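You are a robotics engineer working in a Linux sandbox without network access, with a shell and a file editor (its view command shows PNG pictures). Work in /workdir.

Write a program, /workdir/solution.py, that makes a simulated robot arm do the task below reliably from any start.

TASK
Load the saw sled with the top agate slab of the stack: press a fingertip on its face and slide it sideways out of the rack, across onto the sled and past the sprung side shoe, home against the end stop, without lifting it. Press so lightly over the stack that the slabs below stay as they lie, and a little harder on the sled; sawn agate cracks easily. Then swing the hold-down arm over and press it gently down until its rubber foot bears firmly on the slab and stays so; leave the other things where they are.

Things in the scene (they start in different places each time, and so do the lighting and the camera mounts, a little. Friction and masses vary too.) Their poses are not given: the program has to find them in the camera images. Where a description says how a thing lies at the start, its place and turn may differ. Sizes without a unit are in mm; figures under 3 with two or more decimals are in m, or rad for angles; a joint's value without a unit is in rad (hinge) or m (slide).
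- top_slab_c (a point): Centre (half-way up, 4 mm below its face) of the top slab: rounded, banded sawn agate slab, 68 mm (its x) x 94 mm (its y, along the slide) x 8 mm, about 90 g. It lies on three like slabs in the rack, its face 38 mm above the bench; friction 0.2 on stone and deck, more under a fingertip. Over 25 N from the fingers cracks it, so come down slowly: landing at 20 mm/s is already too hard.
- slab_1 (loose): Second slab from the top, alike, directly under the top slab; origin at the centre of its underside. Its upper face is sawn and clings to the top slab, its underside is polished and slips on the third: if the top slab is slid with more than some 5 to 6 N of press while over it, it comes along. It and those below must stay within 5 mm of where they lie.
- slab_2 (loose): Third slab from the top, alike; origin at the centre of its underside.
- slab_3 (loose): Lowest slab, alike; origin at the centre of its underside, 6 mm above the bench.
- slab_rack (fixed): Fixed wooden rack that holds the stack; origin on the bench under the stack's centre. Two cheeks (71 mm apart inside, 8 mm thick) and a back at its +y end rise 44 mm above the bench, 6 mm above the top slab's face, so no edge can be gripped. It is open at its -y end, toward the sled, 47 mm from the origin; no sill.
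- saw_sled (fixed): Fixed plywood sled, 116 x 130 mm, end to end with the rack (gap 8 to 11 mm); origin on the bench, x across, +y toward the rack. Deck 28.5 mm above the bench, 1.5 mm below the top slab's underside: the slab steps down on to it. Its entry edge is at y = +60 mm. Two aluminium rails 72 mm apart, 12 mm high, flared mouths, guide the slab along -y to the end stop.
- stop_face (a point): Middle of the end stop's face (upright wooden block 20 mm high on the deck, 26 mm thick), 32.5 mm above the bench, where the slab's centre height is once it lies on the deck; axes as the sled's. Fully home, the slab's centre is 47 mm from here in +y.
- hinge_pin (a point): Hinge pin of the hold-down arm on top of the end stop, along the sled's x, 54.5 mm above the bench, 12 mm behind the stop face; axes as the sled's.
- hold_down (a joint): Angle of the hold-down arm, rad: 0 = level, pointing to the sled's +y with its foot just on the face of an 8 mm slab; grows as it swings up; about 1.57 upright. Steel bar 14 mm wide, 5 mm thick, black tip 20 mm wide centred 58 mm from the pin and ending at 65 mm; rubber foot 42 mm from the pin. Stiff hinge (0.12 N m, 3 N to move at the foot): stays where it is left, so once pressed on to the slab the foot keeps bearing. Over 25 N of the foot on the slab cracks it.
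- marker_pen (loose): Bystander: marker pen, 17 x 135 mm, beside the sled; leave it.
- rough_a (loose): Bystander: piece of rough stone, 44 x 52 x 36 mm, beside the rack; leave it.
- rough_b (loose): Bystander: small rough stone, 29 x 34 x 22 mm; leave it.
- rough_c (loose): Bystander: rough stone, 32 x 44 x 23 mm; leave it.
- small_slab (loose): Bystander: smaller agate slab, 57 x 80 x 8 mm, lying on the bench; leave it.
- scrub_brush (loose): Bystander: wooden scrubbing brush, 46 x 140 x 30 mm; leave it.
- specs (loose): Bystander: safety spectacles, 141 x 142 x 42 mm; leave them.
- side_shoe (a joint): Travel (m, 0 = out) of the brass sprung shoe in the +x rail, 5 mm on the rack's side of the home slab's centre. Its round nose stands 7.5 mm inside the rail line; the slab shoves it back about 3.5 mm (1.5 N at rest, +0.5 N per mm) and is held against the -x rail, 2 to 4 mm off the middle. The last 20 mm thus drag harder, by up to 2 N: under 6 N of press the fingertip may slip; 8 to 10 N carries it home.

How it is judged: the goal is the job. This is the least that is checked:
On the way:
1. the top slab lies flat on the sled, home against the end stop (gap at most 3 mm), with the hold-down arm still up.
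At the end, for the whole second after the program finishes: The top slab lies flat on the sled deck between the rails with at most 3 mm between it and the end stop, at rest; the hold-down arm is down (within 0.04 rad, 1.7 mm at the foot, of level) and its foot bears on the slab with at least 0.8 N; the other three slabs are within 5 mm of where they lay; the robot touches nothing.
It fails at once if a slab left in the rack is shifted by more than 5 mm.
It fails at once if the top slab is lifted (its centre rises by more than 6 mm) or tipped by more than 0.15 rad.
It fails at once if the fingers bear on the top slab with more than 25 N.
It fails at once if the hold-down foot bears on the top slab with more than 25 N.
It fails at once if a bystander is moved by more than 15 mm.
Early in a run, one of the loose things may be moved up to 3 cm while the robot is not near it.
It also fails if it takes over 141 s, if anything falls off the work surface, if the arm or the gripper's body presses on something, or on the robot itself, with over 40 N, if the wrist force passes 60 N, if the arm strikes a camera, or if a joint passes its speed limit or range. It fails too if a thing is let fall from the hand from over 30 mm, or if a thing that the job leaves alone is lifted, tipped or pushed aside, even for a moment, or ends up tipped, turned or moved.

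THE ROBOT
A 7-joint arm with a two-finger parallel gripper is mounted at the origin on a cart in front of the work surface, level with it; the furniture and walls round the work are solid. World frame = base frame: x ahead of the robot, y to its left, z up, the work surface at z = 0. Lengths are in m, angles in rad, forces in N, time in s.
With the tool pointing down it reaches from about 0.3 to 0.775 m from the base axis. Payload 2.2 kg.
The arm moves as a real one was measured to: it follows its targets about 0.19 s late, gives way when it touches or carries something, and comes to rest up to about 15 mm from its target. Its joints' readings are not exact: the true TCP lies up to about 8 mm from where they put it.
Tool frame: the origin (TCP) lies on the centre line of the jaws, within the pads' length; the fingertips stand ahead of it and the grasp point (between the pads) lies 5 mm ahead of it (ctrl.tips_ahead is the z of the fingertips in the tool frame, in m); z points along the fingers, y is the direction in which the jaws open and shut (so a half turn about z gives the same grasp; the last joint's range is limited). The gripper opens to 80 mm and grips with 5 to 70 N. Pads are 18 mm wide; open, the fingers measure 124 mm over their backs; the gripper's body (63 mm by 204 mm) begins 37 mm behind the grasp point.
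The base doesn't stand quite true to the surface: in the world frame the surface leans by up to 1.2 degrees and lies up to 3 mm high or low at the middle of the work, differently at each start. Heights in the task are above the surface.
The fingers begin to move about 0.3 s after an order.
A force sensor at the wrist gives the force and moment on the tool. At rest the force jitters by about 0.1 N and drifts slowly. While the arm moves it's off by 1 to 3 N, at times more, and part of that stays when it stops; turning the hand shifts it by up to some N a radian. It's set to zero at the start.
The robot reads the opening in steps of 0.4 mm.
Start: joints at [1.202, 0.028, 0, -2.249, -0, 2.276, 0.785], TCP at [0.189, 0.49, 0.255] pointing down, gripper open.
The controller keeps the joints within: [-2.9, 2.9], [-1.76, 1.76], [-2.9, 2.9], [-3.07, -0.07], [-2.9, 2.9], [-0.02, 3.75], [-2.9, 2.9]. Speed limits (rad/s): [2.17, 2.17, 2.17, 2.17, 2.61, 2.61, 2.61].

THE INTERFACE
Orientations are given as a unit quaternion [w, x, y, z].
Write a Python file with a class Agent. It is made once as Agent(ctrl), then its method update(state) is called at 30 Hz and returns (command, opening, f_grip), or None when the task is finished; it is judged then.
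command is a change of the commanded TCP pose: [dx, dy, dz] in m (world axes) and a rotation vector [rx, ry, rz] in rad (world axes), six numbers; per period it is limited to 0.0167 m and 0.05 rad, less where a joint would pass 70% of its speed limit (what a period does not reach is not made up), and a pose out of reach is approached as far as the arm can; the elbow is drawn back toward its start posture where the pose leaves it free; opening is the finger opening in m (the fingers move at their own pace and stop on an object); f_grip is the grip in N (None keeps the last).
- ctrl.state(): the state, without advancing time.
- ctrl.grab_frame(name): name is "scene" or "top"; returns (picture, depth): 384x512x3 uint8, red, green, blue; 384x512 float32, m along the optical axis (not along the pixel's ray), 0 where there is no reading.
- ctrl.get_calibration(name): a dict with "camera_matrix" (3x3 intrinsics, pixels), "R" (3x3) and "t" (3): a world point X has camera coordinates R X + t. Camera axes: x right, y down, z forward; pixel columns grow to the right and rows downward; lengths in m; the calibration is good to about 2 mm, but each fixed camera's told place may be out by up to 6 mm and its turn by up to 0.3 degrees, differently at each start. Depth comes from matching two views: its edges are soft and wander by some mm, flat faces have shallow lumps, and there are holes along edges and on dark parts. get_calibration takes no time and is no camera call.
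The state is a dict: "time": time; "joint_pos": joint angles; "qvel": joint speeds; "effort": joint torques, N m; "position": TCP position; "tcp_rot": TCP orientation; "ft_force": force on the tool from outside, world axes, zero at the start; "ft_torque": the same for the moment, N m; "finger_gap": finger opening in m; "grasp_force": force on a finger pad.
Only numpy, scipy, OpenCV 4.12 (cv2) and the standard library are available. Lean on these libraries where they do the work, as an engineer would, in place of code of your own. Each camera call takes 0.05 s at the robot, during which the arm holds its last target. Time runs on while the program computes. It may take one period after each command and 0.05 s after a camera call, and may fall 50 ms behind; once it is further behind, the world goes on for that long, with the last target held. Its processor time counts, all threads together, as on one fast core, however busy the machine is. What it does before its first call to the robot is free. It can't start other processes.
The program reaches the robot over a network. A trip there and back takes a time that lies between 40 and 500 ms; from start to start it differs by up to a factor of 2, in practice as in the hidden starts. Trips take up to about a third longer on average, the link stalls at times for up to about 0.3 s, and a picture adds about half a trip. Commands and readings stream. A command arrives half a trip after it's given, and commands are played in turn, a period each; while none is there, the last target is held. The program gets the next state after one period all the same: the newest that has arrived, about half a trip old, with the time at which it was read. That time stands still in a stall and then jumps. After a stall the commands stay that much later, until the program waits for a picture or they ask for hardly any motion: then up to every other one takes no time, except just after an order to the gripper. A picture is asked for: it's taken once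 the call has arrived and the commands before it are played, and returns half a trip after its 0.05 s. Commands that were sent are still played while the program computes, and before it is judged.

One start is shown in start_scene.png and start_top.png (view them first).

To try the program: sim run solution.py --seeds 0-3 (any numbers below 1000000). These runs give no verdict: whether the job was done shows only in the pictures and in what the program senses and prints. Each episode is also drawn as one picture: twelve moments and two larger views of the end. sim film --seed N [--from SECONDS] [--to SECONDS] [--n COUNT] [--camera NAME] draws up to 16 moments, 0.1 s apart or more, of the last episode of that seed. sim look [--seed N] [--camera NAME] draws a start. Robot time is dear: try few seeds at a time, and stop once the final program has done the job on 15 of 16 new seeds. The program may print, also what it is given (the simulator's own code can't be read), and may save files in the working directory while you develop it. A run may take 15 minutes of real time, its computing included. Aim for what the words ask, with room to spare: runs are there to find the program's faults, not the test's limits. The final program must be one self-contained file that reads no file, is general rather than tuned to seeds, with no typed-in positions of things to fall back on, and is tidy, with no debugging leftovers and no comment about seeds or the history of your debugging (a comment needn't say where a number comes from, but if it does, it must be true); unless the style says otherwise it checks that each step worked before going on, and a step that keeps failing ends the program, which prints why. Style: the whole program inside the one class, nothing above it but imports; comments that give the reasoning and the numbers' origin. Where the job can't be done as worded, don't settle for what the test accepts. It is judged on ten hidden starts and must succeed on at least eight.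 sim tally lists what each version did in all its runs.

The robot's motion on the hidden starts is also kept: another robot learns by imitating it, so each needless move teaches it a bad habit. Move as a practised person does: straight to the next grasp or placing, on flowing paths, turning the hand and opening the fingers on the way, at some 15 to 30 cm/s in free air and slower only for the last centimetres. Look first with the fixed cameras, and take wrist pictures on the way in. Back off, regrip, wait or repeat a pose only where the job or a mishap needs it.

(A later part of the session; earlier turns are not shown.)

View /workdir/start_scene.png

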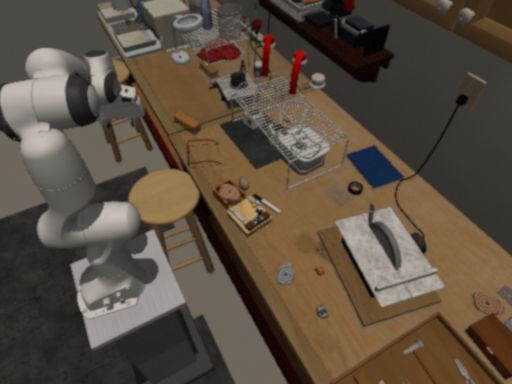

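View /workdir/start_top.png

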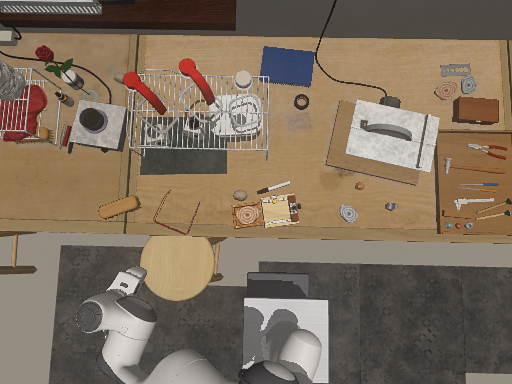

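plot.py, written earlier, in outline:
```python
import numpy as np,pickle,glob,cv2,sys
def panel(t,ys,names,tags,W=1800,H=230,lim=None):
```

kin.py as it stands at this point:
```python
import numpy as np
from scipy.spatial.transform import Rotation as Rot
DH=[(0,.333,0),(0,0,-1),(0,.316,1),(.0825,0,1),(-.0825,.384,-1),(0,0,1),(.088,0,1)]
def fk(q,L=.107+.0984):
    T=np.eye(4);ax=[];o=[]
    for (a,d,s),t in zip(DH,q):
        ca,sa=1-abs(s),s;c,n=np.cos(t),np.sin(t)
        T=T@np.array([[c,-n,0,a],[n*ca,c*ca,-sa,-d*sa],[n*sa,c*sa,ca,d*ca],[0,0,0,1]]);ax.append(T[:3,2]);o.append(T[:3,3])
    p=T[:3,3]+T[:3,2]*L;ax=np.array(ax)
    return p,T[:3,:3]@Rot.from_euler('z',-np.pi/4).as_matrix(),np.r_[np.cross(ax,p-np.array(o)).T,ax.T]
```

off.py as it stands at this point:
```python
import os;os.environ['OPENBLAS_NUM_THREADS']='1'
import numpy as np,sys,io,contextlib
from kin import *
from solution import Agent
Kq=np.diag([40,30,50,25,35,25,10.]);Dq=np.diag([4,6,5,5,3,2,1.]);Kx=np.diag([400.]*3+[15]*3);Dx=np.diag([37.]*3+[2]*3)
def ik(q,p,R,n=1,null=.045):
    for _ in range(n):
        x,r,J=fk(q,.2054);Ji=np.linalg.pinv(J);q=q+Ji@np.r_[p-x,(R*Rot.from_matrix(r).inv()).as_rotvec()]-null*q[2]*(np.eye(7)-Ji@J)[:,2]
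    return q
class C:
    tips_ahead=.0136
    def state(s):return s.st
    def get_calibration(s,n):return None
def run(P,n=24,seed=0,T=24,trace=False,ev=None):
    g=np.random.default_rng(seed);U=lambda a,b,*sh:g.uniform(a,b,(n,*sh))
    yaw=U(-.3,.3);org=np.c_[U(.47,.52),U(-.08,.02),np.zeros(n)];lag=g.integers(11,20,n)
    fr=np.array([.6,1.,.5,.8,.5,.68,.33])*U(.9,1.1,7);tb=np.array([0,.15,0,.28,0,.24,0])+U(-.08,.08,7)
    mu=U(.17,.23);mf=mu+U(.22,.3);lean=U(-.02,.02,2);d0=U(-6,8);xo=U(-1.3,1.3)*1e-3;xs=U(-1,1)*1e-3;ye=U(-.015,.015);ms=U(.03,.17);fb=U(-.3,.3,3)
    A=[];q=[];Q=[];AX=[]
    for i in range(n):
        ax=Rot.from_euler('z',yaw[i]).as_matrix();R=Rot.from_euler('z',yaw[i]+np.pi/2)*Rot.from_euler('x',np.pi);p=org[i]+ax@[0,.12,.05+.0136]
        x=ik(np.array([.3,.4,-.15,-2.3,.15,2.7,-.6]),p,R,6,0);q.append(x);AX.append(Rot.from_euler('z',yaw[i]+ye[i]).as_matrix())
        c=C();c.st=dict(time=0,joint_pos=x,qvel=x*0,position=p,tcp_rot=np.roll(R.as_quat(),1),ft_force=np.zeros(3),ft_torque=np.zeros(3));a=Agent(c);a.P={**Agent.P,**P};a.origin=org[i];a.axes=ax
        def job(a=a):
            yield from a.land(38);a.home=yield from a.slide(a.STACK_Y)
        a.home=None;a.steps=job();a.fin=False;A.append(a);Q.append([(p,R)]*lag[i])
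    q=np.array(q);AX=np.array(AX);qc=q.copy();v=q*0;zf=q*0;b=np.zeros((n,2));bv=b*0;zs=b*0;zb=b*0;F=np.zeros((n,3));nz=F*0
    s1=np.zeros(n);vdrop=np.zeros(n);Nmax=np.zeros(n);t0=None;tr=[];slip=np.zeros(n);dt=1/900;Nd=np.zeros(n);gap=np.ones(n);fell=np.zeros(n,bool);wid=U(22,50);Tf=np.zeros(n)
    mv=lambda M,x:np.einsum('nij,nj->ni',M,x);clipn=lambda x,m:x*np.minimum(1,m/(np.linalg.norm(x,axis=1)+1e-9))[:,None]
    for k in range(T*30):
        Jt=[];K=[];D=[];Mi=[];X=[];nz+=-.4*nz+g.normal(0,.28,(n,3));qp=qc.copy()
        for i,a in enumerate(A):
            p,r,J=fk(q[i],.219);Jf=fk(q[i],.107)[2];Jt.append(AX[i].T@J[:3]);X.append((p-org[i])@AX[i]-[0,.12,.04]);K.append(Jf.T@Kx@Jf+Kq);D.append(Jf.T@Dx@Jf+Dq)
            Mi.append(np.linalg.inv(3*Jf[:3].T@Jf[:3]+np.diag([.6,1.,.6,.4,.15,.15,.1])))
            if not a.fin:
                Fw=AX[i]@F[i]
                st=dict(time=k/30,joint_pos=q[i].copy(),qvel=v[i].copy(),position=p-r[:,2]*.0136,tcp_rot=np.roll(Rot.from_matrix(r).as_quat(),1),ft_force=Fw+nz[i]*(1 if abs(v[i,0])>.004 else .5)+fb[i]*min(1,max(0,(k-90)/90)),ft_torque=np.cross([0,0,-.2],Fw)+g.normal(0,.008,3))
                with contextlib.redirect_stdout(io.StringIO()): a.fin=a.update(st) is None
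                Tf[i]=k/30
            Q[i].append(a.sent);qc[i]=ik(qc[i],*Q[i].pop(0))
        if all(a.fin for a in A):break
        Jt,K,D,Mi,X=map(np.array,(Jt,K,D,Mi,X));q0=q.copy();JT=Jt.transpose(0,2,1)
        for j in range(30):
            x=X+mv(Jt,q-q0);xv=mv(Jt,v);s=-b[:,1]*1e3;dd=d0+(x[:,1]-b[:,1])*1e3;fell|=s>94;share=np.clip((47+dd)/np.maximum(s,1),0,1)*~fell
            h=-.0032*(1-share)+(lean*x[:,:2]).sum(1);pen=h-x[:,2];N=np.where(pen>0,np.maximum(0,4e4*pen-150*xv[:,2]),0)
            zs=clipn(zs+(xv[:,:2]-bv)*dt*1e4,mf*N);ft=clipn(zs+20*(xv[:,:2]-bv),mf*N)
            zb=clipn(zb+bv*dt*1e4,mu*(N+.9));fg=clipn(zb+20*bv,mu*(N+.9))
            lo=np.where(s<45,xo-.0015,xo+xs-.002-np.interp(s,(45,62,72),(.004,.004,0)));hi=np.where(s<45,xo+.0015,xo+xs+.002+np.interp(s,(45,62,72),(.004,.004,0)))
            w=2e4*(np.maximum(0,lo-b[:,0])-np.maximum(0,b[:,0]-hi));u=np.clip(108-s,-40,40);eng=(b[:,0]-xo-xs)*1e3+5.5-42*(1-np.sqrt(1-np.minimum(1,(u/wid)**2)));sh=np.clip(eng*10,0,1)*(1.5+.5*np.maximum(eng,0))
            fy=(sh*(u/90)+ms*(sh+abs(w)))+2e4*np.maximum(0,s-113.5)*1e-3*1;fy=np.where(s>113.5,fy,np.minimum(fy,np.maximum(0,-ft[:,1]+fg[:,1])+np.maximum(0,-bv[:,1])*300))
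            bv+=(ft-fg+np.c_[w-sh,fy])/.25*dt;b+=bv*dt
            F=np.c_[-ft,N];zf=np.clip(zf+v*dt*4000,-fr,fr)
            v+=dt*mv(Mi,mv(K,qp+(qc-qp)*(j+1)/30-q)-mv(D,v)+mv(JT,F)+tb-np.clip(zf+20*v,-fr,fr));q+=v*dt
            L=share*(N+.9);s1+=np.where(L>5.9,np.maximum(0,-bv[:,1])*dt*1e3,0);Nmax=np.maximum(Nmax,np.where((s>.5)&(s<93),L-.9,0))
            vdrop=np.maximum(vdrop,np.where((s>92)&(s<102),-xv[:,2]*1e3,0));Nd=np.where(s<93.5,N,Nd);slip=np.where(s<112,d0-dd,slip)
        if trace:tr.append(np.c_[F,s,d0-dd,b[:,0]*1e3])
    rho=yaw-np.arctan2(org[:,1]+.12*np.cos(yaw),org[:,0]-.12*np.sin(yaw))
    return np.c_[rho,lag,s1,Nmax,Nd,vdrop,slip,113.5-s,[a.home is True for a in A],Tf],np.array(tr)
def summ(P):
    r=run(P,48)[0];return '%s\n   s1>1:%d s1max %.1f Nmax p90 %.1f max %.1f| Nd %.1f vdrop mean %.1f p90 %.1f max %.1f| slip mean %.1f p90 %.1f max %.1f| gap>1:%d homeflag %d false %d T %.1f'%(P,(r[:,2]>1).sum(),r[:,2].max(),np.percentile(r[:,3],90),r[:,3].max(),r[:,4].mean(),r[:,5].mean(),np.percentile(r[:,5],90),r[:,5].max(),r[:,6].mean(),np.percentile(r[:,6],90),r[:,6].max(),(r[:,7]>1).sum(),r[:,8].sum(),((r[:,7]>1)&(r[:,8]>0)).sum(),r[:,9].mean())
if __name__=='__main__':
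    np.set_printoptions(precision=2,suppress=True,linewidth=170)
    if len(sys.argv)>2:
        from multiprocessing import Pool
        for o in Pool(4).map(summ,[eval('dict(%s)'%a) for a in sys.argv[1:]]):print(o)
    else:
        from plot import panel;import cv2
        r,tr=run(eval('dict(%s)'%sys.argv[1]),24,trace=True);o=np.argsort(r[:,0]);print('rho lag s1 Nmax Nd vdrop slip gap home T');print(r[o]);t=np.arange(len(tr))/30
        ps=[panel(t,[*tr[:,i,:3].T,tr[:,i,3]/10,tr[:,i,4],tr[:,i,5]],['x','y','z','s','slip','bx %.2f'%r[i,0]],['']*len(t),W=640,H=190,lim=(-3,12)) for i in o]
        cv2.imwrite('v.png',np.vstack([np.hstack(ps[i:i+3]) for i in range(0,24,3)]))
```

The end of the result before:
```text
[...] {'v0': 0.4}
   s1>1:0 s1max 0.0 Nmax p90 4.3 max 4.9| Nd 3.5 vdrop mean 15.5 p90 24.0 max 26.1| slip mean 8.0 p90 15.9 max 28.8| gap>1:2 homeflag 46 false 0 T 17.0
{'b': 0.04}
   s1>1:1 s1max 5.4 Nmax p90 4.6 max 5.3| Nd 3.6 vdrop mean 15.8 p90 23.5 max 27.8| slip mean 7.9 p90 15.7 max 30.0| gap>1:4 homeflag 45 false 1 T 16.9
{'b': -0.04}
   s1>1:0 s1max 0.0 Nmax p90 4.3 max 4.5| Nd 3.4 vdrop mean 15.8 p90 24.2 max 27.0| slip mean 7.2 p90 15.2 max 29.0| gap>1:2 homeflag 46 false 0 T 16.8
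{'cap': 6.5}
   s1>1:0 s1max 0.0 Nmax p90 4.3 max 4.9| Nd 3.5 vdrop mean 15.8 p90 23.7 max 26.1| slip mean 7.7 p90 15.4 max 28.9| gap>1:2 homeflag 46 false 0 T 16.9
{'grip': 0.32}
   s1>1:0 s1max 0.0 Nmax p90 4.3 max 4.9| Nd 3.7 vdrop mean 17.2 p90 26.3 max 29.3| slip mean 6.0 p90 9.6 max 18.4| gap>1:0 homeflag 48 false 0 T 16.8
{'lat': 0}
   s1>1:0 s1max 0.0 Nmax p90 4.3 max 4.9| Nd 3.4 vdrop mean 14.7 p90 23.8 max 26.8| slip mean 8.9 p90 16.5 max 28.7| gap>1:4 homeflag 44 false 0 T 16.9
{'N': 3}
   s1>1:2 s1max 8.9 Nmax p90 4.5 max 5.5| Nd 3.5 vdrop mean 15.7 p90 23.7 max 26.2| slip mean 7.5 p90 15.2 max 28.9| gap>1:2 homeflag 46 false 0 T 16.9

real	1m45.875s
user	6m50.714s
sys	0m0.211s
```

```bash
cd /workdir; cat > tz.py <<'E'
from plot import *;from kin import *
from scipy.optimize import least_squares
n=int(sys.argv[1]);ps=[]
for i in range(-n,0):
    d=load(i);k=d['tag']=='slide';q=d['g']('joint_pos')[k];p=np.array([(fk(x,.219)[0]-np.r_[d['pose'][:2],0])@d['R']*1e3 for x in q]);s=p[0,1]-p[:,1];z=p[:,2]-p[0,2]
    z=z+.03*(d['F'][k,2]-3);m=(s>3)&(s<88)
    f=lambda x:x[0]+x[1]*s-x[2]*np.maximum(0,s-x[3])/np.maximum(s-x[4],5)
    r=least_squares(lambda x:(f(x)-z)[m],[0,0,3,48,0]);x=r.x;print(x.round(3),'theta %.3f'%(x[2]/(x[3]-x[4])),'rms %.3f'%r.fun.std())
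    ps.append(panel(s/10,[z-x[0]-x[1]*s,f(x)-x[0]-x[1]*s],['z','fit'],['']*len(s),W=900,H=300,lim=(-4,.5)))
cv2.imwrite('v.png',np.vstack([np.hstack(ps[i:i+2]) for i in range(0,n,2)]))
E
python tz.py 6
```

View /workdir/v.png

```text
[ 2.8000e-02 -1.4000e-02  3.3580e+00  5.8402e+01 -5.6070e+00] theta 0.052 rms 0.012
[ 4.6000e-02 -5.0000e-03  3.6620e+00  5.8309e+01 -5.9830e+00] theta 0.057 rms 0.036
[ 2.6000e-02 -2.2000e-02  2.9080e+00  4.7483e+01 -4.8000e-01] theta 0.061 rms 0.012
[-1.8000e-02 -5.0000e-03  2.7690e+00  4.7263e+01  2.3355e+01] theta 0.116 rms 0.011
[ 4.1000e-02 -2.0000e-02  3.1270e+00  5.1734e+01 -2.7890e+00] theta 0.057 rms 0.012
[1.5000e-02 1.0000e-03 2.8060e+00 4.7678e+01 6.2360e+00] theta 0.068 rms 0.013
```

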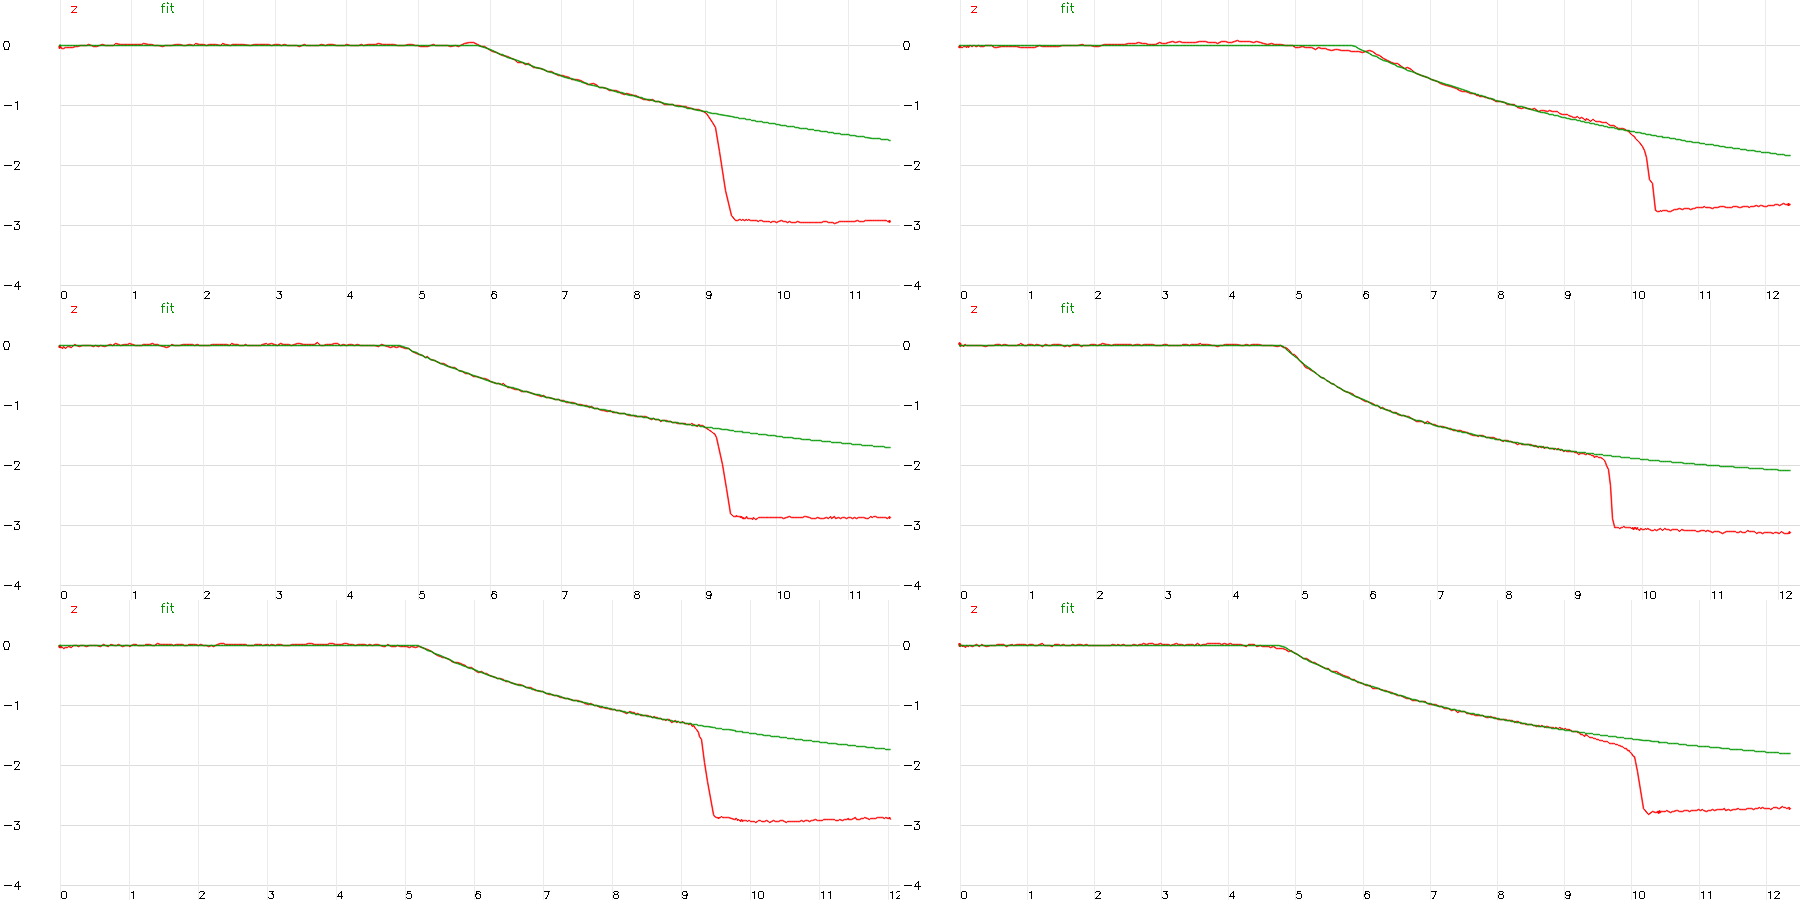

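```bash
cd /workdir; cp solution.py old1.py; cat > solution.py <<'E'
from collections import deque

import cv2
import numpy as np
from scipy.interpolate import BSpline
from scipy.ndimage import map_coordinates
from scipy.optimize import least_squares
from scipy.spatial.transform import Rotation
from scipy.special import expit


class Agent:
    """Slides the top agate slab home on the saw sled and clamps it, all with the shut fingertips.

    The sled is found with both fixed cameras; heights, the slab's step down, the end stop and the
    foot's bearing are then felt. Each step is a generator that yields one command per period.
    Points are those of the fingertip in the sled's frame, in mm (x across, +y toward the rack).
    Readings answer a command only some 0.5 s later, so forces are mostly fed forward through a
    model of the arm, and feedback only trims them.
    """

    DT = 1 / 30
    MM = 1e-3
    TRIES = 3

    # The fixture, from the task's figures; the stop face's y was measured in the top picture.
    STOP_Y = -44.0
    HOME_Y = STOP_Y + 47                    # slab centre when home
    STACK_Y = 60 + 9.5 + 47                 # slab centre in the rack: entry edge, gap, half a slab
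    STEP_Y = STACK_Y - 94                   # slab centre as its tail drops off the stack
    STACK_FACE, HOME_FACE = 38.0, 36.5
    PIN_Y, PIN_Z = STOP_Y - 12, 54.5

    # The arm: Franka link table (a, d, sine of the twist); flange and TCP beyond the wrist, m.
    LINKS = ((0, .333, 0), (0, 0, -1), (0, .316, 1), (.0825, 0, 1), (-.0825, .384, -1), (0, 0, 1), (.088, 0, 1))
    FLANGE, TCP = .107, .2054
    # It follows its target as springs at the flange and in the joints would, against dry friction
    # and a small constant torque (N m). Checked against the logged torques of joints 2, 4 and 6,
    # which carry the press; joints 3 and 5 hardly turn in contact and are left out of the friction.
    FLANGE_SPRING = np.diag([400., 400, 400, 15, 15, 15])
    JOINT_SPRING = np.diag([40., 30, 50, 25, 35, 25, 10])
    FRICTION = np.array([.6, 1.0, 0, .8, 0, .68, .33])
    TORQUE_BIAS = np.array([0, -.15, 0, -.28, 0, -.24, 0])
    # On average the fingertip is this much nearer the base and lower than the joints say
    # (mm; measured in the scene picture and by touch).
    SAG_IN, SAG_DOWN = 4.0, 5.0
    SENSOR_LEVER = .205                     # m from wrist sensor to fingertip: measured moment / force

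    LANDING = 6.0                           # mm/s, under a third of the 20 mm/s that is too hard
    LIGHT = 2.6                             # N, half of the 5 to 6 N that drags the second slab along
    FIRM = 9.0                              # N, the middle of the 8 to 10 N that carries the slab home
    HINGE = .12 / .058                      # N that turn the hold-down arm at its black tip

    class Failed(Exception):
        """A step has kept failing."""

    def __init__(self, ctrl):
        self.ctrl = ctrl
        self.state = ctrl.state()
        self.cal = {name: ctrl.get_calibration(name) for name in ("top", "scene")}
        self.rot = self.hand_rotation()     # wanted orientation of the hand
        self.ref = self.tip_world()         # wanted fingertip position, world
        self.q = np.array(self.state["joint_pos"], float)       # joints that belong to these two
        self.sent = (np.array(self.state["position"], float), self.rot)
        self.drag = np.zeros(7)             # friction torques being fed forward
        self.held = np.zeros(3)             # force the fingertip is asked to exert
        self.bias = np.zeros(3)             # force reading with nothing touched
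        self.steps = self.job()

    def update(self, state):
        self.state = state
        try:
            return next(self.steps), 0.0, 20.0
        except self.Failed as why:
            print("Stopped:", why)
        except StopIteration:
            pass
        return None

    # ------------------------------------------------------------------ the job

    def job(self):
        self.locate()
        yield from self.load_slab()
        yield from self.clamp_slab()
        yield from self.leave()

    def load_slab(self):
        """If the end stop was not clearly felt, look where the slab got to and go on from there."""
        slab_y = self.STACK_Y
        for _ in range(self.TRIES):
            face = np.interp(slab_y, (self.STEP_Y, self.STACK_Y - 47), (self.HOME_FACE, self.STACK_FACE))
            yield from self.fly_to_slab(slab_y, face)
            yield from self.land(face)
            home = yield from self.slide(slab_y)
            yield from self.let_go()
            if home:
                return
            pictures = yield from self.look_again()
            slab_y = self.find_slab(pictures["top"])
            if slab_y < self.HOME_Y + 1.5:
                return
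        raise self.Failed("the slab does not reach the end stop")

    def clamp_slab(self):
        """A miss would most likely be to one side of the narrow arm, so retries aim to either side."""
        for across in (0, 8, -8):
            yield from self.swing_arm(across)
            down = yield from self.press_arm()
            yield from self.let_go()
            if down:
                return
            yield from self.look_again()
        raise self.Failed("the hold-down arm does not come down on the slab")

    def fly_to_slab(self, slab_y, face):
        """One curve to 16 mm above the slab, which covers the doubt about its height."""
        # The jaws lie across the sled, so the hand's narrow side (31.5 mm from the fingertip) faces
        # the raised rubber foot. Press at the slab's centre, or as far behind it as keeps the hand
        # 15 mm from that foot at home: farther back the finger has farther to drop at the step.
        foot_y = self.on_arm(self.arm_angle, 42, -18)[1]
        behind = np.clip(foot_y + 31.5 + 15 - self.HOME_Y, 0, 15)
        over = np.array([0, slab_y + behind, face + 16])
        first, sled = self.rot, Rotation.from_matrix(self.axes)
        turn = min(((sled * Rotation.from_euler("xz", [np.pi, side * np.pi / 2]) * first.inv()).as_rotvec()
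                    for side in (1, -1)), key=np.linalg.norm)
        curve = self.curve((self.here() + over) / 2 + [0, 0, 45], over + [0, 0, 90], over + [0, 0, 25], over)
        path = self.pace(curve, np.interp(self.to_go(curve), (0, 10, 50, 120), (self.LANDING, 45, 160, 280)),
                         end=self.LANDING)
        for i, point in enumerate(path):
            u = min(1, (i + 1) / (.75 * len(path)))
            self.rot = Rotation.from_rotvec(turn * u * u * (3 - 2 * u)) * first
            yield self.servo(point)

    def land(self, face):
        """Sink until the slab is felt; the commands still under way bring the press to about 3 N."""
        point, calm, recent = self.here(), [], deque(maxlen=3)
        while point[2] > face - 20:
            point[2] -= self.LANDING * self.DT
            yield self.servo(point)
            recent.append(self.force())
            # The sensor is only good once shoulder and elbow have slowed; its zero is taken then.
            if np.abs(self.state["qvel"][[1, 3]]).max() > .04 or self.tip()[2] > face + 22:
                continue
            calm.append(self.force())
            zero, threshold = (np.median(calm[-36:-6], axis=0), 1.2) if len(calm) > 10 else (np.zeros(3), 3)
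            if np.mean(recent, axis=0)[2] - zero[2] < threshold:
                continue
            for _ in range(22):
                yield self.servo(point)
                recent.append(self.force())
            felt = np.mean(recent, axis=0) - zero
            if felt[2] > 1:
                # From here on the press is asked for as a force, so take it out of the position.
                self.bias = self.bias + zero
                self.ref = self.to_world(point + self.give(felt))
                return
        raise self.Failed("no slab is felt under the fingertip")

    def slide(self, slab_y):
        """Slide the slab from slab_y to the end stop; tell whether the stop was felt."""
        start, first = self.tip(), self.here()
        edge = slab_y - self.STEP_Y                     # travel at which the slab should step down
        stepped = edge if edge < 0 else None            # travel at which it did
        travel, speed, press = 0.0, 0.0, self.LIGHT
        extra, aside = 0.0, 0.0                         # feedback: N of press, mm across
        asked = deque([press] * 15, maxlen=15)          # the reading answers the press of 0.5 s ago
        felt, trail = self.force(), deque(maxlen=60)
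        easiest, resisted = np.inf, 0
        while True:
            tip = self.tip()
            done = start[1] - tip[1]
            felt += .3 * (self.force() - felt)
            trail.append((done, tip[2]))
            self.face = tip[2]
            if travel - done > 25:                      # the hand itself is held up
                return False
            if stepped is None:
                # The step shows as a drop of 1 to 2 mm; sliding, the height changes 0.3 mm in 4 mm at most.
                if done > edge - 10 and next(z for at, z in trail if at > done - 4) - tip[2] > .5:
                    stepped = done
                elif done > edge + 20:
                    return False
                # A little more press keeps the finger on the slab as its nose dips to the deck, half-way
                # out. At the step the finger falls with the slab, the faster the harder it presses, so
                # there it presses only as hard as the drag demands (it slips at drag / press = 0.45).
                wanted = np.interp(travel - edge, (-62, -48, -28, -14), (self.LIGHT, 3.5, 3.5, self.LIGHT))
                if done > edge - 20:
                    wanted = np.clip(felt[1] / .34, wanted, 5.5)
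                press += np.clip(wanted - press, -self.DT, 2 * self.DT)
                # Ease off while the press is astray: too much drags the stack, too little slips.
                pace = np.interp(travel - edge, (-22, -8), (13, 6))
                pace *= np.interp(felt[2] - asked[0], (-2, -1.2, 1.2, 2), (.4, 1, 1, .2))
            else:
                press = min(self.FIRM, press + 9 * self.DT)
                pace = 4 if press < self.FIRM else 8
                # The shoe drags most about 7 mm past the step, then less; at the stop, 19 mm past it,
                # drag / press climbs from 0.2 or 0.3 to where the finger slips, and stays there.
                grip = felt[1] / max(felt[2], 1)
                if done - stepped > 8 and done > 2 and felt[2] > 6:
                    easiest = min(easiest, grip)
                resisted = resisted + 1 if done - stepped > 15 and grip > easiest + .08 else 0
                if resisted > 5:
                    return True
                if done - stepped > 32:
                    return False
            speed += np.clip(pace - speed, -.6, .6)
            travel += speed * self.DT
            # Gains of about 1/s are as high as the delay allows. Across, the finger yields to the rails.
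            extra += 1.0 * np.clip(asked[0] - felt[2], -2, 2) * self.DT
            aside += 1.5 * felt[0] * self.DT
            asked.append(press)
            shoved = np.interp(travel - edge, (-12, 10), (0, 2)) - np.interp(-edge, (-12, 10), (0, 2))
            height = np.mean([z for _, z in list(trail)[-6:]]) - start[2]
            # Drag: friction 0.2 under the press and the 0.9 N slab, and then the shoe.
            drag = .2 * (press + .9) + np.interp(travel - edge, (-12, -4), (0, .6))
            self.held = np.array([0, -drag, -press - extra])
            # Where the shoulder barely turns, its friction (2 N at the finger) may act either way.
            # A heading slightly toward the base makes a wrong guess lighten the press, not add to it.
            dip = np.interp(travel - edge, (-50, -40, 0, 4), (0, -.035, -.025, 0))
            yield self.servo(first + [aside - shoved, -travel, height], self.held, (-.04, -1, dip))

    def let_go(self):
        """Take the load off where the fingertip is, so that it drags nothing as it lifts."""
        start, held = self.here(), self.held
        rest = np.array([*self.tip()[:2], start[2] + 1])
        for u in np.linspace(0, 1, 10)[1:]:
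            self.held = held * (1 - u)
            yield self.servo(start + (rest - start) * u, self.held, (0, 0, 1))

    def on_tip(self, angle):
        """Where the fingertip (18 mm wide) is when its leading edge bears on the arm's black tip.

        That tip spans 51 to 65 mm from the pin and stands 2 mm proud of the bar (felt); a finger
        that gets behind it catches. The path widens so as to end with the finger centred on it.
        Heights count from the slab's face as it was felt.
        """
        reach = np.interp(angle, (.15, 1.2), (67, 56))
        return self.on_arm(angle, reach, 4.5) + [0, -9, self.face - self.HOME_FACE]

    def swing_arm(self, across):
        """Loop over the arm, meet its back and carry it round until the foot is 4 mm off the slab."""
        angles = np.linspace(max(self.arm_angle, .2), .09, 300)
        arc = np.array([self.on_tip(angle) for angle in angles]) + [across, 0, 0]
        lean = min(angles[0], np.pi / 2)
        back = np.array([0, -np.sin(lean), np.cos(lean)])
        ready = arc[0] + 22 * back                      # clear of the arm despite the cameras' error
        top = self.on_tip(np.pi / 2)[2] + 9 + 20        # the upright arm ends 9 mm above that point
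        x, y, z = self.here()
        loop = self.curve((x, y + 1, z + 25), (across, y + 3, top), (across, y - 25, top + 2),
                          (across, ready[1] + 7, top + 2), (across, ready[1], top - 12), ready,
                          arc[0] + 12 * back, arc[0])
        points = np.r_[loop, arc[1:]]
        to_go = self.to_go(points)
        past = to_go[len(loop) - 1] - to_go             # mm past the meeting point
        speeds = np.minimum(np.interp(past, (-70, -14, 0, 25), (200, 30, 30, 55)), self.LANDING + 2 * to_go)
        path = self.pace(points, speeds, start=5, end=self.LANDING)
        meeting = np.argmin(np.linalg.norm(path - arc[0], axis=1))
        for i, point in enumerate(path):
            angle = angles[np.argmin(np.linalg.norm(arc - point, axis=1))]
            share = np.clip((i - meeting + 3) / 6, 0, 1)
            self.held = share * self.HINGE * np.array([0, np.sin(angle), -np.cos(angle)])
            yield self.servo(point, self.held)

    def press_arm(self):
        """Seat the foot; tell whether the arm stood level under the load.

        The hinge can keep 3 N on the foot. Some 8 N on the tip give 8 * 58 / 42 - 3 = 8 N there:
        well over that, and a third of what cracks the slab.
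        """
        point, level = self.here(), self.on_tip(0)[2]
        felt, press = np.zeros(3), self.HINGE
        while felt[2] < 6:                              # the commands under way add about 2 N
            if press > 13 or self.tip()[2] < level - 6:
                return False
            if point[2] > level - 1:
                point[2] -= self.LANDING * self.DT
            else:
                press += 3 * self.DT
            if self.tip()[2] < level + 8:
                felt += .3 * (self.force() - felt)
            point[:2] += 1.0 * felt[:2] * self.DT       # yield sideways rather than skid
            self.held = np.array([0, 0, -press])
            yield self.servo(point, self.held, (0, 0, -1))
        for _ in range(10):
            yield self.servo(point, self.held)
        # 1.2 mm high is 0.02 rad; 2 mm low means that the finger is on the bar beside the tip.
        return -3.2 < self.tip()[2] - level < 1.2

    def leave(self):
        here = self.here()
        for point in self.pace(self.curve(here + [0, -3, 8], here + [0, -3, 45]), 150, start=5):
            yield self.servo(point)

    def look_again(self):
        """After a mishap: draw back past the rack, out of both cameras' way, and take new pictures."""
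        here = self.here()
        path = self.pace(self.curve(here + [0, 3, 60], here + [0, 10, 130], (-80, 280, 190)), 250, start=5)
        for point in path:
            yield self.servo(point)
        pictures = {name: self.ctrl.grab_frame(name)[0] for name in ("scene", "top")}
        self.arm_angle = self.find_arm_angle(pictures)
        return pictures

    # ------------------------------------------------------------------ frames and readings

    def to_world(self, point):
        return self.origin + self.axes @ np.asarray(point, float) * self.MM

    def to_sled(self, point):
        return (point - self.origin) @ self.axes / self.MM

    def on_arm(self, angle, along, above, across=0.0):
        """A point of the hold-down arm: along it from the pin, and above the bar's middle."""
        c, s = np.cos(angle), np.sin(angle)
        return np.array([across, self.PIN_Y + along * c - above * s, self.PIN_Z + along * s + above * c])

    def hand_rotation(self):
        return Rotation.from_quat(np.roll(self.state["tcp_rot"], -1))

    def tip_world(self):
        return self.state["position"] + self.hand_rotation().apply([0, 0, self.ctrl.tips_ahead])

    def tip(self):
        """Where the fingertip was last read to be."""
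        return self.to_sled(self.tip_world())

    def here(self):
        """Where the fingertip was last asked to be."""
        return self.to_sled(self.ref)

    def force(self):
        """Force on the fingertip. Its level parts come from the moments, which are far less noisy."""
        moment, force = self.state["ft_torque"] @ self.axes, self.state["ft_force"] @ self.axes
        return np.array([-moment[1] / self.SENSOR_LEVER, moment[0] / self.SENSOR_LEVER, force[2]]) - self.bias

    # ------------------------------------------------------------------ moving the arm

    def kinematics(self):
        """Fingertip position, hand orientation, fingertip Jacobian and joint stiffness at self.q."""
        frame, axes, origins = np.eye(4), [], []
        for (a, d, twist), angle in zip(self.LINKS, self.q):
            c, s, flat = np.cos(angle), np.sin(angle), 1 - abs(twist)
            frame = frame @ np.array([[c, -s, 0, a], [s * flat, c * flat, -twist, -d * twist],
                                      [s * twist, c * twist, flat, d * flat], [0, 0, 0, 1]])
            axes.append(frame[:3, 2])
            origins.append(frame[:3, 3])
        axes, origins = np.array(axes), np.array(origins)
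        tip, flange = (origins[-1] + axes[-1] * reach for reach in (self.TCP + self.ctrl.tips_ahead, self.FLANGE))
        jac, at_flange = (np.r_[np.cross(axes, point - origins).T, axes.T] for point in (tip, flange))
        rot = Rotation.from_matrix(frame[:3, :3]) * Rotation.from_euler("z", -np.pi / 4)
        return tip, rot, jac, at_flange.T @ self.FLANGE_SPRING @ at_flange + self.JOINT_SPRING

    def servo(self, point, push=(0, 0, 0), heading=None):
        """The command that puts the fingertip at point, exerting push.

        The target leads the point by the stretch that the springs need for the push and for the
        joints' friction; left alone, that friction changes the press by 4 N when a joint reverses.
        It opposes the motion of point, or heading where point is jostled by feedback.
        """
        goal = self.to_world(point)
        tip, rot, jac, spring = self.kinematics()
        inverse = np.linalg.pinv(jac)
        dq = inverse @ np.r_[goal - tip, (self.rot * rot.inv()).as_rotvec()]
        dq -= .045 * self.q[2] * (np.eye(7) - inverse @ jac)[:, 2]      # the elbow's return, as logged
        self.q += dq
        stride, self.ref = np.linalg.norm(goal - self.ref), goal
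        if heading is not None:
            dq, stride = inverse[:, :3] @ self.axes @ heading, 1.0
        if stride > 1e-6:
            # Below some 0.2 rad per m of path a joint's direction is in doubt, so the share fades.
            self.drag += .25 * (self.FRICTION * np.tanh(dq / stride / .2) - self.drag)
        lead = jac @ np.linalg.solve(spring, self.drag + self.TORQUE_BIAS + jac[:3].T @ self.axes @ push)
        rot = Rotation.from_rotvec(lead[3:]) * self.rot
        tcp = goal + lead[:3] - rot.apply([0, 0, self.ctrl.tips_ahead])
        command = np.r_[tcp - self.sent[0], (rot * self.sent[1].inv()).as_rotvec()]
        self.sent = (tcp, rot)
        return command

    def give(self, force):
        """How far the fingertip gives way under a force."""
        _, _, jac, spring = self.kinematics()
        return jac[:3] @ np.linalg.solve(spring, jac[:3].T @ self.axes @ force) @ self.axes / self.MM

    def curve(self, *corners):
        """A smooth curve from here to the last corner, rounding the others."""
        controls = np.array([self.here(), *corners])
        degree = min(3, len(corners))
        knots = np.r_[[0] * degree, np.linspace(0, 1, len(controls) - degree + 1), [1] * degree]
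        return BSpline(knots, controls, degree)(np.linspace(0, 1, 600))

    @staticmethod
    def to_go(points):
        """Length of path left at each point."""
        return np.r_[np.cumsum(np.linalg.norm(np.diff(points, axis=0), axis=1)[::-1])[::-1], 0]

    def pace(self, points, speeds, start=0.0, end=0.0):
        """One point per period along a path, at speeds (mm/s), with ramps of 0.5 m/s^2 at its ends."""
        left = self.to_go(points)
        run = left[0] - left
        v = np.minimum(speeds, np.sqrt(np.minimum(start ** 2 + 1000 * run, end ** 2 + 1000 * left)))
        times = np.r_[0, np.cumsum(np.diff(run) / ((v[1:] + v[:-1]) / 2))]
        ticks = np.linspace(0, times[-1], int(np.ceil(times[-1] / self.DT)) + 1)[1:]
        return np.array([np.interp(ticks, times, axis) for axis in points.T]).T

    # ------------------------------------------------------------------ seeing

    def locate(self):
        """Set the sled's frame from the mean of both cameras, whose errors are independent."""
        for _ in range(self.TRIES):
            top, depth = self.ctrl.grab_frame("top")
            self.first_pictures = {"top": top, "scene": self.ctrl.grab_frame("scene")[0]}
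            rough = self.match_heights(depth)
            if rough is None:
                continue
            self.seen = {name: self.fit_colours(name, picture, rough) for name, picture in self.first_pictures.items()}
            apart = self.seen["top"] - self.seen["scene"]
            if np.hypot(*apart[:2]) < .025 and abs(apart[2]) < .08:     # each may be out by 13 mm
                break
        else:
            raise self.Failed("the cameras do not find the sled, or disagree about it")
        x, y, yaw = np.mean(list(self.seen.values()), axis=0)
        outward = 1 + self.SAG_IN * self.MM / np.hypot(x, y)
        self.origin = np.array([x * outward, y * outward, self.SAG_DOWN * self.MM])
        self.axes = Rotation.from_euler("z", yaw).as_matrix()
        self.arm_angle = self.find_arm_angle(self.first_pictures)

    def rays(self, name, cols, rows):
        """The camera's place, and the pixels' rays per unit of depth."""
        cal = self.cal[name]
        rays = np.c_[cols, rows, np.ones(len(cols))] @ np.linalg.inv(cal["camera_matrix"]).T @ cal["R"]
        return -cal["R"].T @ cal["t"], rays

    def project(self, name, pose, points):
        """Pixels (column, row) of points of a sled that stands at pose (x, y, yaw)."""
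        cal = self.cal[name]
        world = Rotation.from_euler("z", pose[2]).apply(points) * self.MM + [pose[0], pose[1], 0]
        image = (world @ cal["R"].T + cal["t"]) @ cal["camera_matrix"].T
        return image[:, :2] / image[:, 2:]

    def sample(self, name, image, points):
        """Values of a one-channel image at points of the sled, as this camera saw it stand."""
        return map_coordinates(image.astype(float), self.project(name, self.seen[name], points).T[::-1], order=1)

    def match_heights(self, depth):
        """Rough pose of the sled: search the bench within reach for the relief of sled and rack."""
        rows, cols = np.nonzero(depth)
        eye, rays = self.rays("top", cols, rows)
        points = eye + rays * depth[rows, cols, None]
        points = points[np.all((points > [.25, -.6, -.05]) & (points < [.85, .6, .2]), axis=1)]
        # Depth is off by up to 15 mm as a whole, so heights count from a plane fitted to the bench.
        basis = np.c_[points[:, :2], np.ones(len(points))]
        plane = np.array([0, 0, np.median(points[:, 2])])
        for tolerance in (.015, .008, .005, .005):
            bench = abs(points[:, 2] - basis @ plane) < tolerance
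            plane = np.linalg.lstsq(basis[bench], points[bench, 2], rcond=None)[0]
        cell, corner, half = .004, np.array([.15, -.7]), 37             # a cell is about a pixel
        index = tuple(np.round((points[:, :2] - corner) / cell).astype(int).T)
        total, count = np.zeros((2, 200, 350), np.float32)
        np.add.at(total, index, np.clip((points[:, 2] - basis @ plane) / self.MM, 0, 60))
        np.add.at(count, index, 1)
        heights = cv2.GaussianBlur(total, (0, 0), .8) / (cv2.GaussianBlur(count, (0, 0), .8) + .01)
        # Deck, two rails, stop, hold-down, filled rack: x from, x to, y from, y to, height.
        blocks = ((-58, 58, -70, 60, 28.5), (36, 46, -44, 55, 40), (-46, -36, -44, 55, 40),
                  (-50, 50, -70, -44, 48.5), (-8, 8, -64, -48, 60), (-43, 43, 70, 172, 36))
        middle = 50                                     # y of the pair's middle, the template's centre
        gx, gy = (np.indices((2 * half + 1,) * 2) - half) * cell / self.MM
        least, pose = 14.0 ** 2, None                   # true matches leave 10 to 11 mm rms, reversed ones 16
        for yaw in np.radians(np.arange(-180, 180, 5)):
            c, s = np.cos(yaw), np.sin(yaw)
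            x, y = c * gx + s * gy, c * gy - s * gx + middle
            model = np.zeros(x.shape, np.float32)
            for x0, x1, y0, y1, z in blocks:
                model[(x > x0) & (x < x1) & (y > y0) & (y < y1)] = z
            mask = ((abs(x) < 70) & (y > -85) & (y < 185)).astype(np.float32)
            misfit = cv2.matchTemplate(heights, model, cv2.TM_SQDIFF, mask=mask) / mask.sum()
            at = np.unravel_index(misfit.argmin(), misfit.shape)
            if misfit[at] < least:
                centre = corner + (np.array(at) + half) * cell
                least, pose = misfit[at], np.r_[centre - middle * self.MM * np.array([-s, c]), yaw]
        return pose

    def fit_colours(self, name, picture, rough):
        """Refine the pose by fitting flat-coloured parts; their colours are solved for, so any light will do."""
        outline = self.project(name, rough, [(-66, -78, 35), (66, -78, 35), (66, 180, 35), (-66, 180, 35)])
        region = cv2.fillConvexPoly(np.zeros(picture.shape[:2], np.uint8), np.round(outline).astype(np.int32), 1)
        rows, cols = np.nonzero(region)
        colours = picture[rows, cols].astype(float)
        eye, rays = self.rays(name, cols, rows)
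        slopes = rays[:, :2] / rays[:, 2:]
        blur = {"top": 1.2, "scene": 1.8}[name]         # mm, softness of an edge: the scene picture is blurrier
        unit = np.array([.001, .001, .01])              # each moves the outline by about 1 mm

        def residual(change):
            pose = rough + change[:3] * unit
            turn = Rotation.from_euler("z", pose[2]).as_matrix()[:2, :2]

            def hit(z):
                return ((eye[:2] + slopes * (z * self.MM - eye[2]) - pose[:2]) @ turn / self.MM).T

            def box(x0, x1, y0, y1, z):
                x, y = hit(z)
                return expit(np.minimum(x - x0, x1 - x) / blur) * expit(np.minimum(y - y0, y1 - y) / blur)

            def oval(cx, cy, a, b, z):
                x, y = hit(z)
                return expit((1 - np.hypot((x - cx) / a, (y - cy) / b)) * a / blur)

            # Nearest first; sizes that the task does not give were measured in the top picture.
            sx, sy = change[3], self.STACK_Y + change[4]
            parts = (box(-9, 9, -70, -45, 100), box(-8, 8, -64, -48, 70),               # raised arm
                     box(-20, 20, -67, -45, 52),                                        # hinge plate
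                     box(-50, 50, -70, -44, 48.5), box(-50, 50, -70, -44, 38),          # stop and its side
                     oval(36.5, 8, 8, 8, 40),                                           # shoe
                     box(-47, -36, -41, 55, 38) + box(36, 47, -41, 55, 38) + box(47, 56, -3, 19, 38),   # rails
                     oval(sx, sy, 34, 47, 38), box(sx - 43.5, sx + 43.5, sy - 47, sy + 57, 41),         # slab, rack
                     box(-58, 58, -70, 60, 28.5), box(-58, 58, -70, 60, 14))            # deck and its side
            shares, uncovered = [], np.ones(len(rows))
            for part in parts:
                shares.append(np.minimum(part, 1) * uncovered)
                uncovered = uncovered - shares[-1]
            shares = np.array(shares + [uncovered]).T
            paint = np.linalg.solve(shares.T @ shares + 1e-3 * np.eye(shares.shape[1]), shares.T @ colours)
            return (shares @ paint - colours).ravel()

        fit = least_squares(residual, np.zeros(5), loss="soft_l1", f_scale=15, x_scale=3, xtol=1e-2, max_nfev=20)
        return rough + fit.x[:3] * unit

    def find_arm_angle(self, pictures):
        """The angle at which the black tip and foot fall on the darkest pixels of both pictures."""
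        angles = np.arange(0, 2.2, .02)
        spots = [(along, 0, x) for along in (53, 58, 63) for x in (-7, 0, 7)] + [(42, -13, x) for x in (-3, 0, 3)]
        points = np.array([self.on_arm(angle, *spot) for angle in angles for spot in spots])
        light = sum(self.sample(name, picture.max(axis=2), points) for name, picture in pictures.items())
        return angles[np.argmin(light.reshape(len(angles), -1).mean(axis=1))]

    def find_slab(self, picture):
        """y of the top slab's centre, from the part of the deck that has turned red since the start."""
        def redness(image, x, y):
            points = np.c_[x.ravel(), y.ravel(), np.full(x.size, self.HOME_FACE)]
            return self.sample("top", image[..., 0] / (image[..., 1] + 1.0), points).reshape(x.shape)

        x, y = np.meshgrid(np.arange(-26.0, 24), np.arange(self.STOP_Y + 2, 57))
        empty = redness(self.first_pictures["top"], x, y)
        agate = redness(self.first_pictures["top"], x, (y - y.mean()) / 2 + self.STACK_Y)
        covered = (redness(picture, x, y) - empty) / (agate.mean() - empty.mean())
        centres = np.arange(self.STACK_Y, self.HOME_Y - 4, -.5)
        scores = [np.sum((covered - .5)[np.hypot((x + 2) / 34, (y - centre) / 47) < 1]) for centre in centres]
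        return centres[np.argmax(scores)]
E
python - <<'E'
w=open('wrap.txt').read()
w=w.replace("""    def settle(s):
        if POST: s.ctrl.grab_frame('scene')
        yield from _A.settle(s)
""","""    def slide(s,y):
        s.touch=s.tip()
        if POST>1: s.ctrl.grab_frame('scene')
        r=yield from _A.slide(s,y);print('slide from %.1f'%y,'land',s.touch.round(1),'end',s.tip().round(1),'home',r);return r
    def press_arm(s):
        r=yield from _A.press_arm(s);print('arm %.2f level err %.2f'%(s.arm_angle,s.tip()[2]-s.on_tip(0)[2]),s.force().round(1),r);return r
    def locate(s):
        _A.locate(s);print('yaw %.3f'%s.seen['top'][2],'apart',((s.seen['top']-s.seen['scene'])*1e3).round(1))
""").replace("        s.ctrl.grab_frame('scene')\n        for p","        for p").replace("s.ctrl.grab_frame('top');s.ctrl.grab_frame('scene')","s.ctrl.grab_frame('top');s.ctrl.grab_frame('scene')").replace("pose=np.mean(list(s.seen.values()),0)","pose=np.mean(list(s.seen.values()),0);pose[:2]=s.origin[:2]")
open('wrap.txt','w').write(w)
s=open('off.py').read()
s=s.replace("a.P={**Agent.P,**P};","").replace("def run(P,","def run(P,").replace("a=Agent(c);","a=AG(c);").replace("    g=np.random.default_rng(seed)","    src=open('solution.py').read()\n    for u,w in P.items():\n        assert u in src,u\n        src=src.replace(u,w)\n    ns={};exec(src,ns);AG=ns['Agent']\n    g=np.random.default_rng(seed)").replace("eval('dict(%s)'%a)","eval('{%s}'%a)").replace("eval('dict(%s)'%sys.argv[1])","eval('{%s}'%sys.argv[1])").replace("-.0032*","-.003*").replace("T=24,","T=30,").replace("run(P,48)","run(P,72)")
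open('off.py','w').write(s)
E
cat > t1.py <<'E'
import pickle,glob,numpy as np
from solution import Agent
class C:
    tips_ahead=.0136
    def __init__(s,d):s.d=d
    def state(s):return s.d['log'][0][2]
    def get_calibration(s,n):return s.d['cal'][n]
    def grab_frame(s,n):return s.d['pics'][n=='scene'][2]
for f in sorted(glob.glob('data/e_*')):
    d=pickle.load(open(f,'rb'));a=Agent(C(d));a.locate();P={n:fr[0] for n,t,fr,s in d['pics']}
    print(round(a.arm_angle,2),round(a.find_arm_angle(P),2),a.find_slab(P['top']),a.find_slab(a.first_pictures['top']),[a.find_slab(fr[0]) for n,t,fr,s in d['pics'][2:] if n=='top'])
E
python t1.py; python off.py "" "'(.4, 1, 1, .2)':'(1,1,1,1)'" "'/ .34':'/ .38'" "'(13, 6)':'(13, 4)'"
```

```text
1.86 1.86 116.5 116.5 [np.float64(116.5)]
1.86 0.0 49.0 116.5 [np.float64(25.5), np.float64(49.0)]
1.58 0.0 6.0 116.5 [np.float64(116.5), np.float64(6.0)]
1.64 0.0 8.0 116.5 [np.float64(8.0)]
1.74 0.0 47.0 116.5 [np.float64(47.0)]
1.88 0.02 0.0 116.5 [np.float64(0.0)]
1.82 0.0 5.0 116.5 [np.float64(5.0)]
{}
   s1>1:2 s1max 1.5 Nmax p90 4.4 max 5.1| Nd 3.3 vdrop mean 16.0 p90 24.1 max 28.0| slip mean 7.3 p90 17.4 max 25.0| gap>1:5 homeflag 67 false 0 T 16.8
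{'(.4, 1, 1, .2)': '(1,1,1,1)'}
   s1>1:2 s1max 1.8 Nmax p90 4.5 max 5.1| Nd 3.4 vdrop mean 15.8 p90 24.3 max 28.3| slip mean 7.5 p90 17.4 max 24.8| gap>1:4 homeflag 68 false 0 T 16.6
{'/ .34': '/ .38'}
   s1>1:2 s1max 1.5 Nmax p90 4.4 max 5.1| Nd 3.1 vdrop mean 14.6 p90 23.1 max 28.4| slip mean 8.6 p90 23.2 max 28.8| gap>1:9 homeflag 63 false 0 T 16.8
{'(13, 6)': '(13, 4)'}
   s1>1:2 s1max 1.5 Nmax p90 4.4 max 5.1| Nd 3.5 vdrop mean 16.8 p90 25.6 max 31.8| slip mean 5.8 p90 12.9 max 23.2| gap>1:1 homeflag 71 false 0 T 18.1
```

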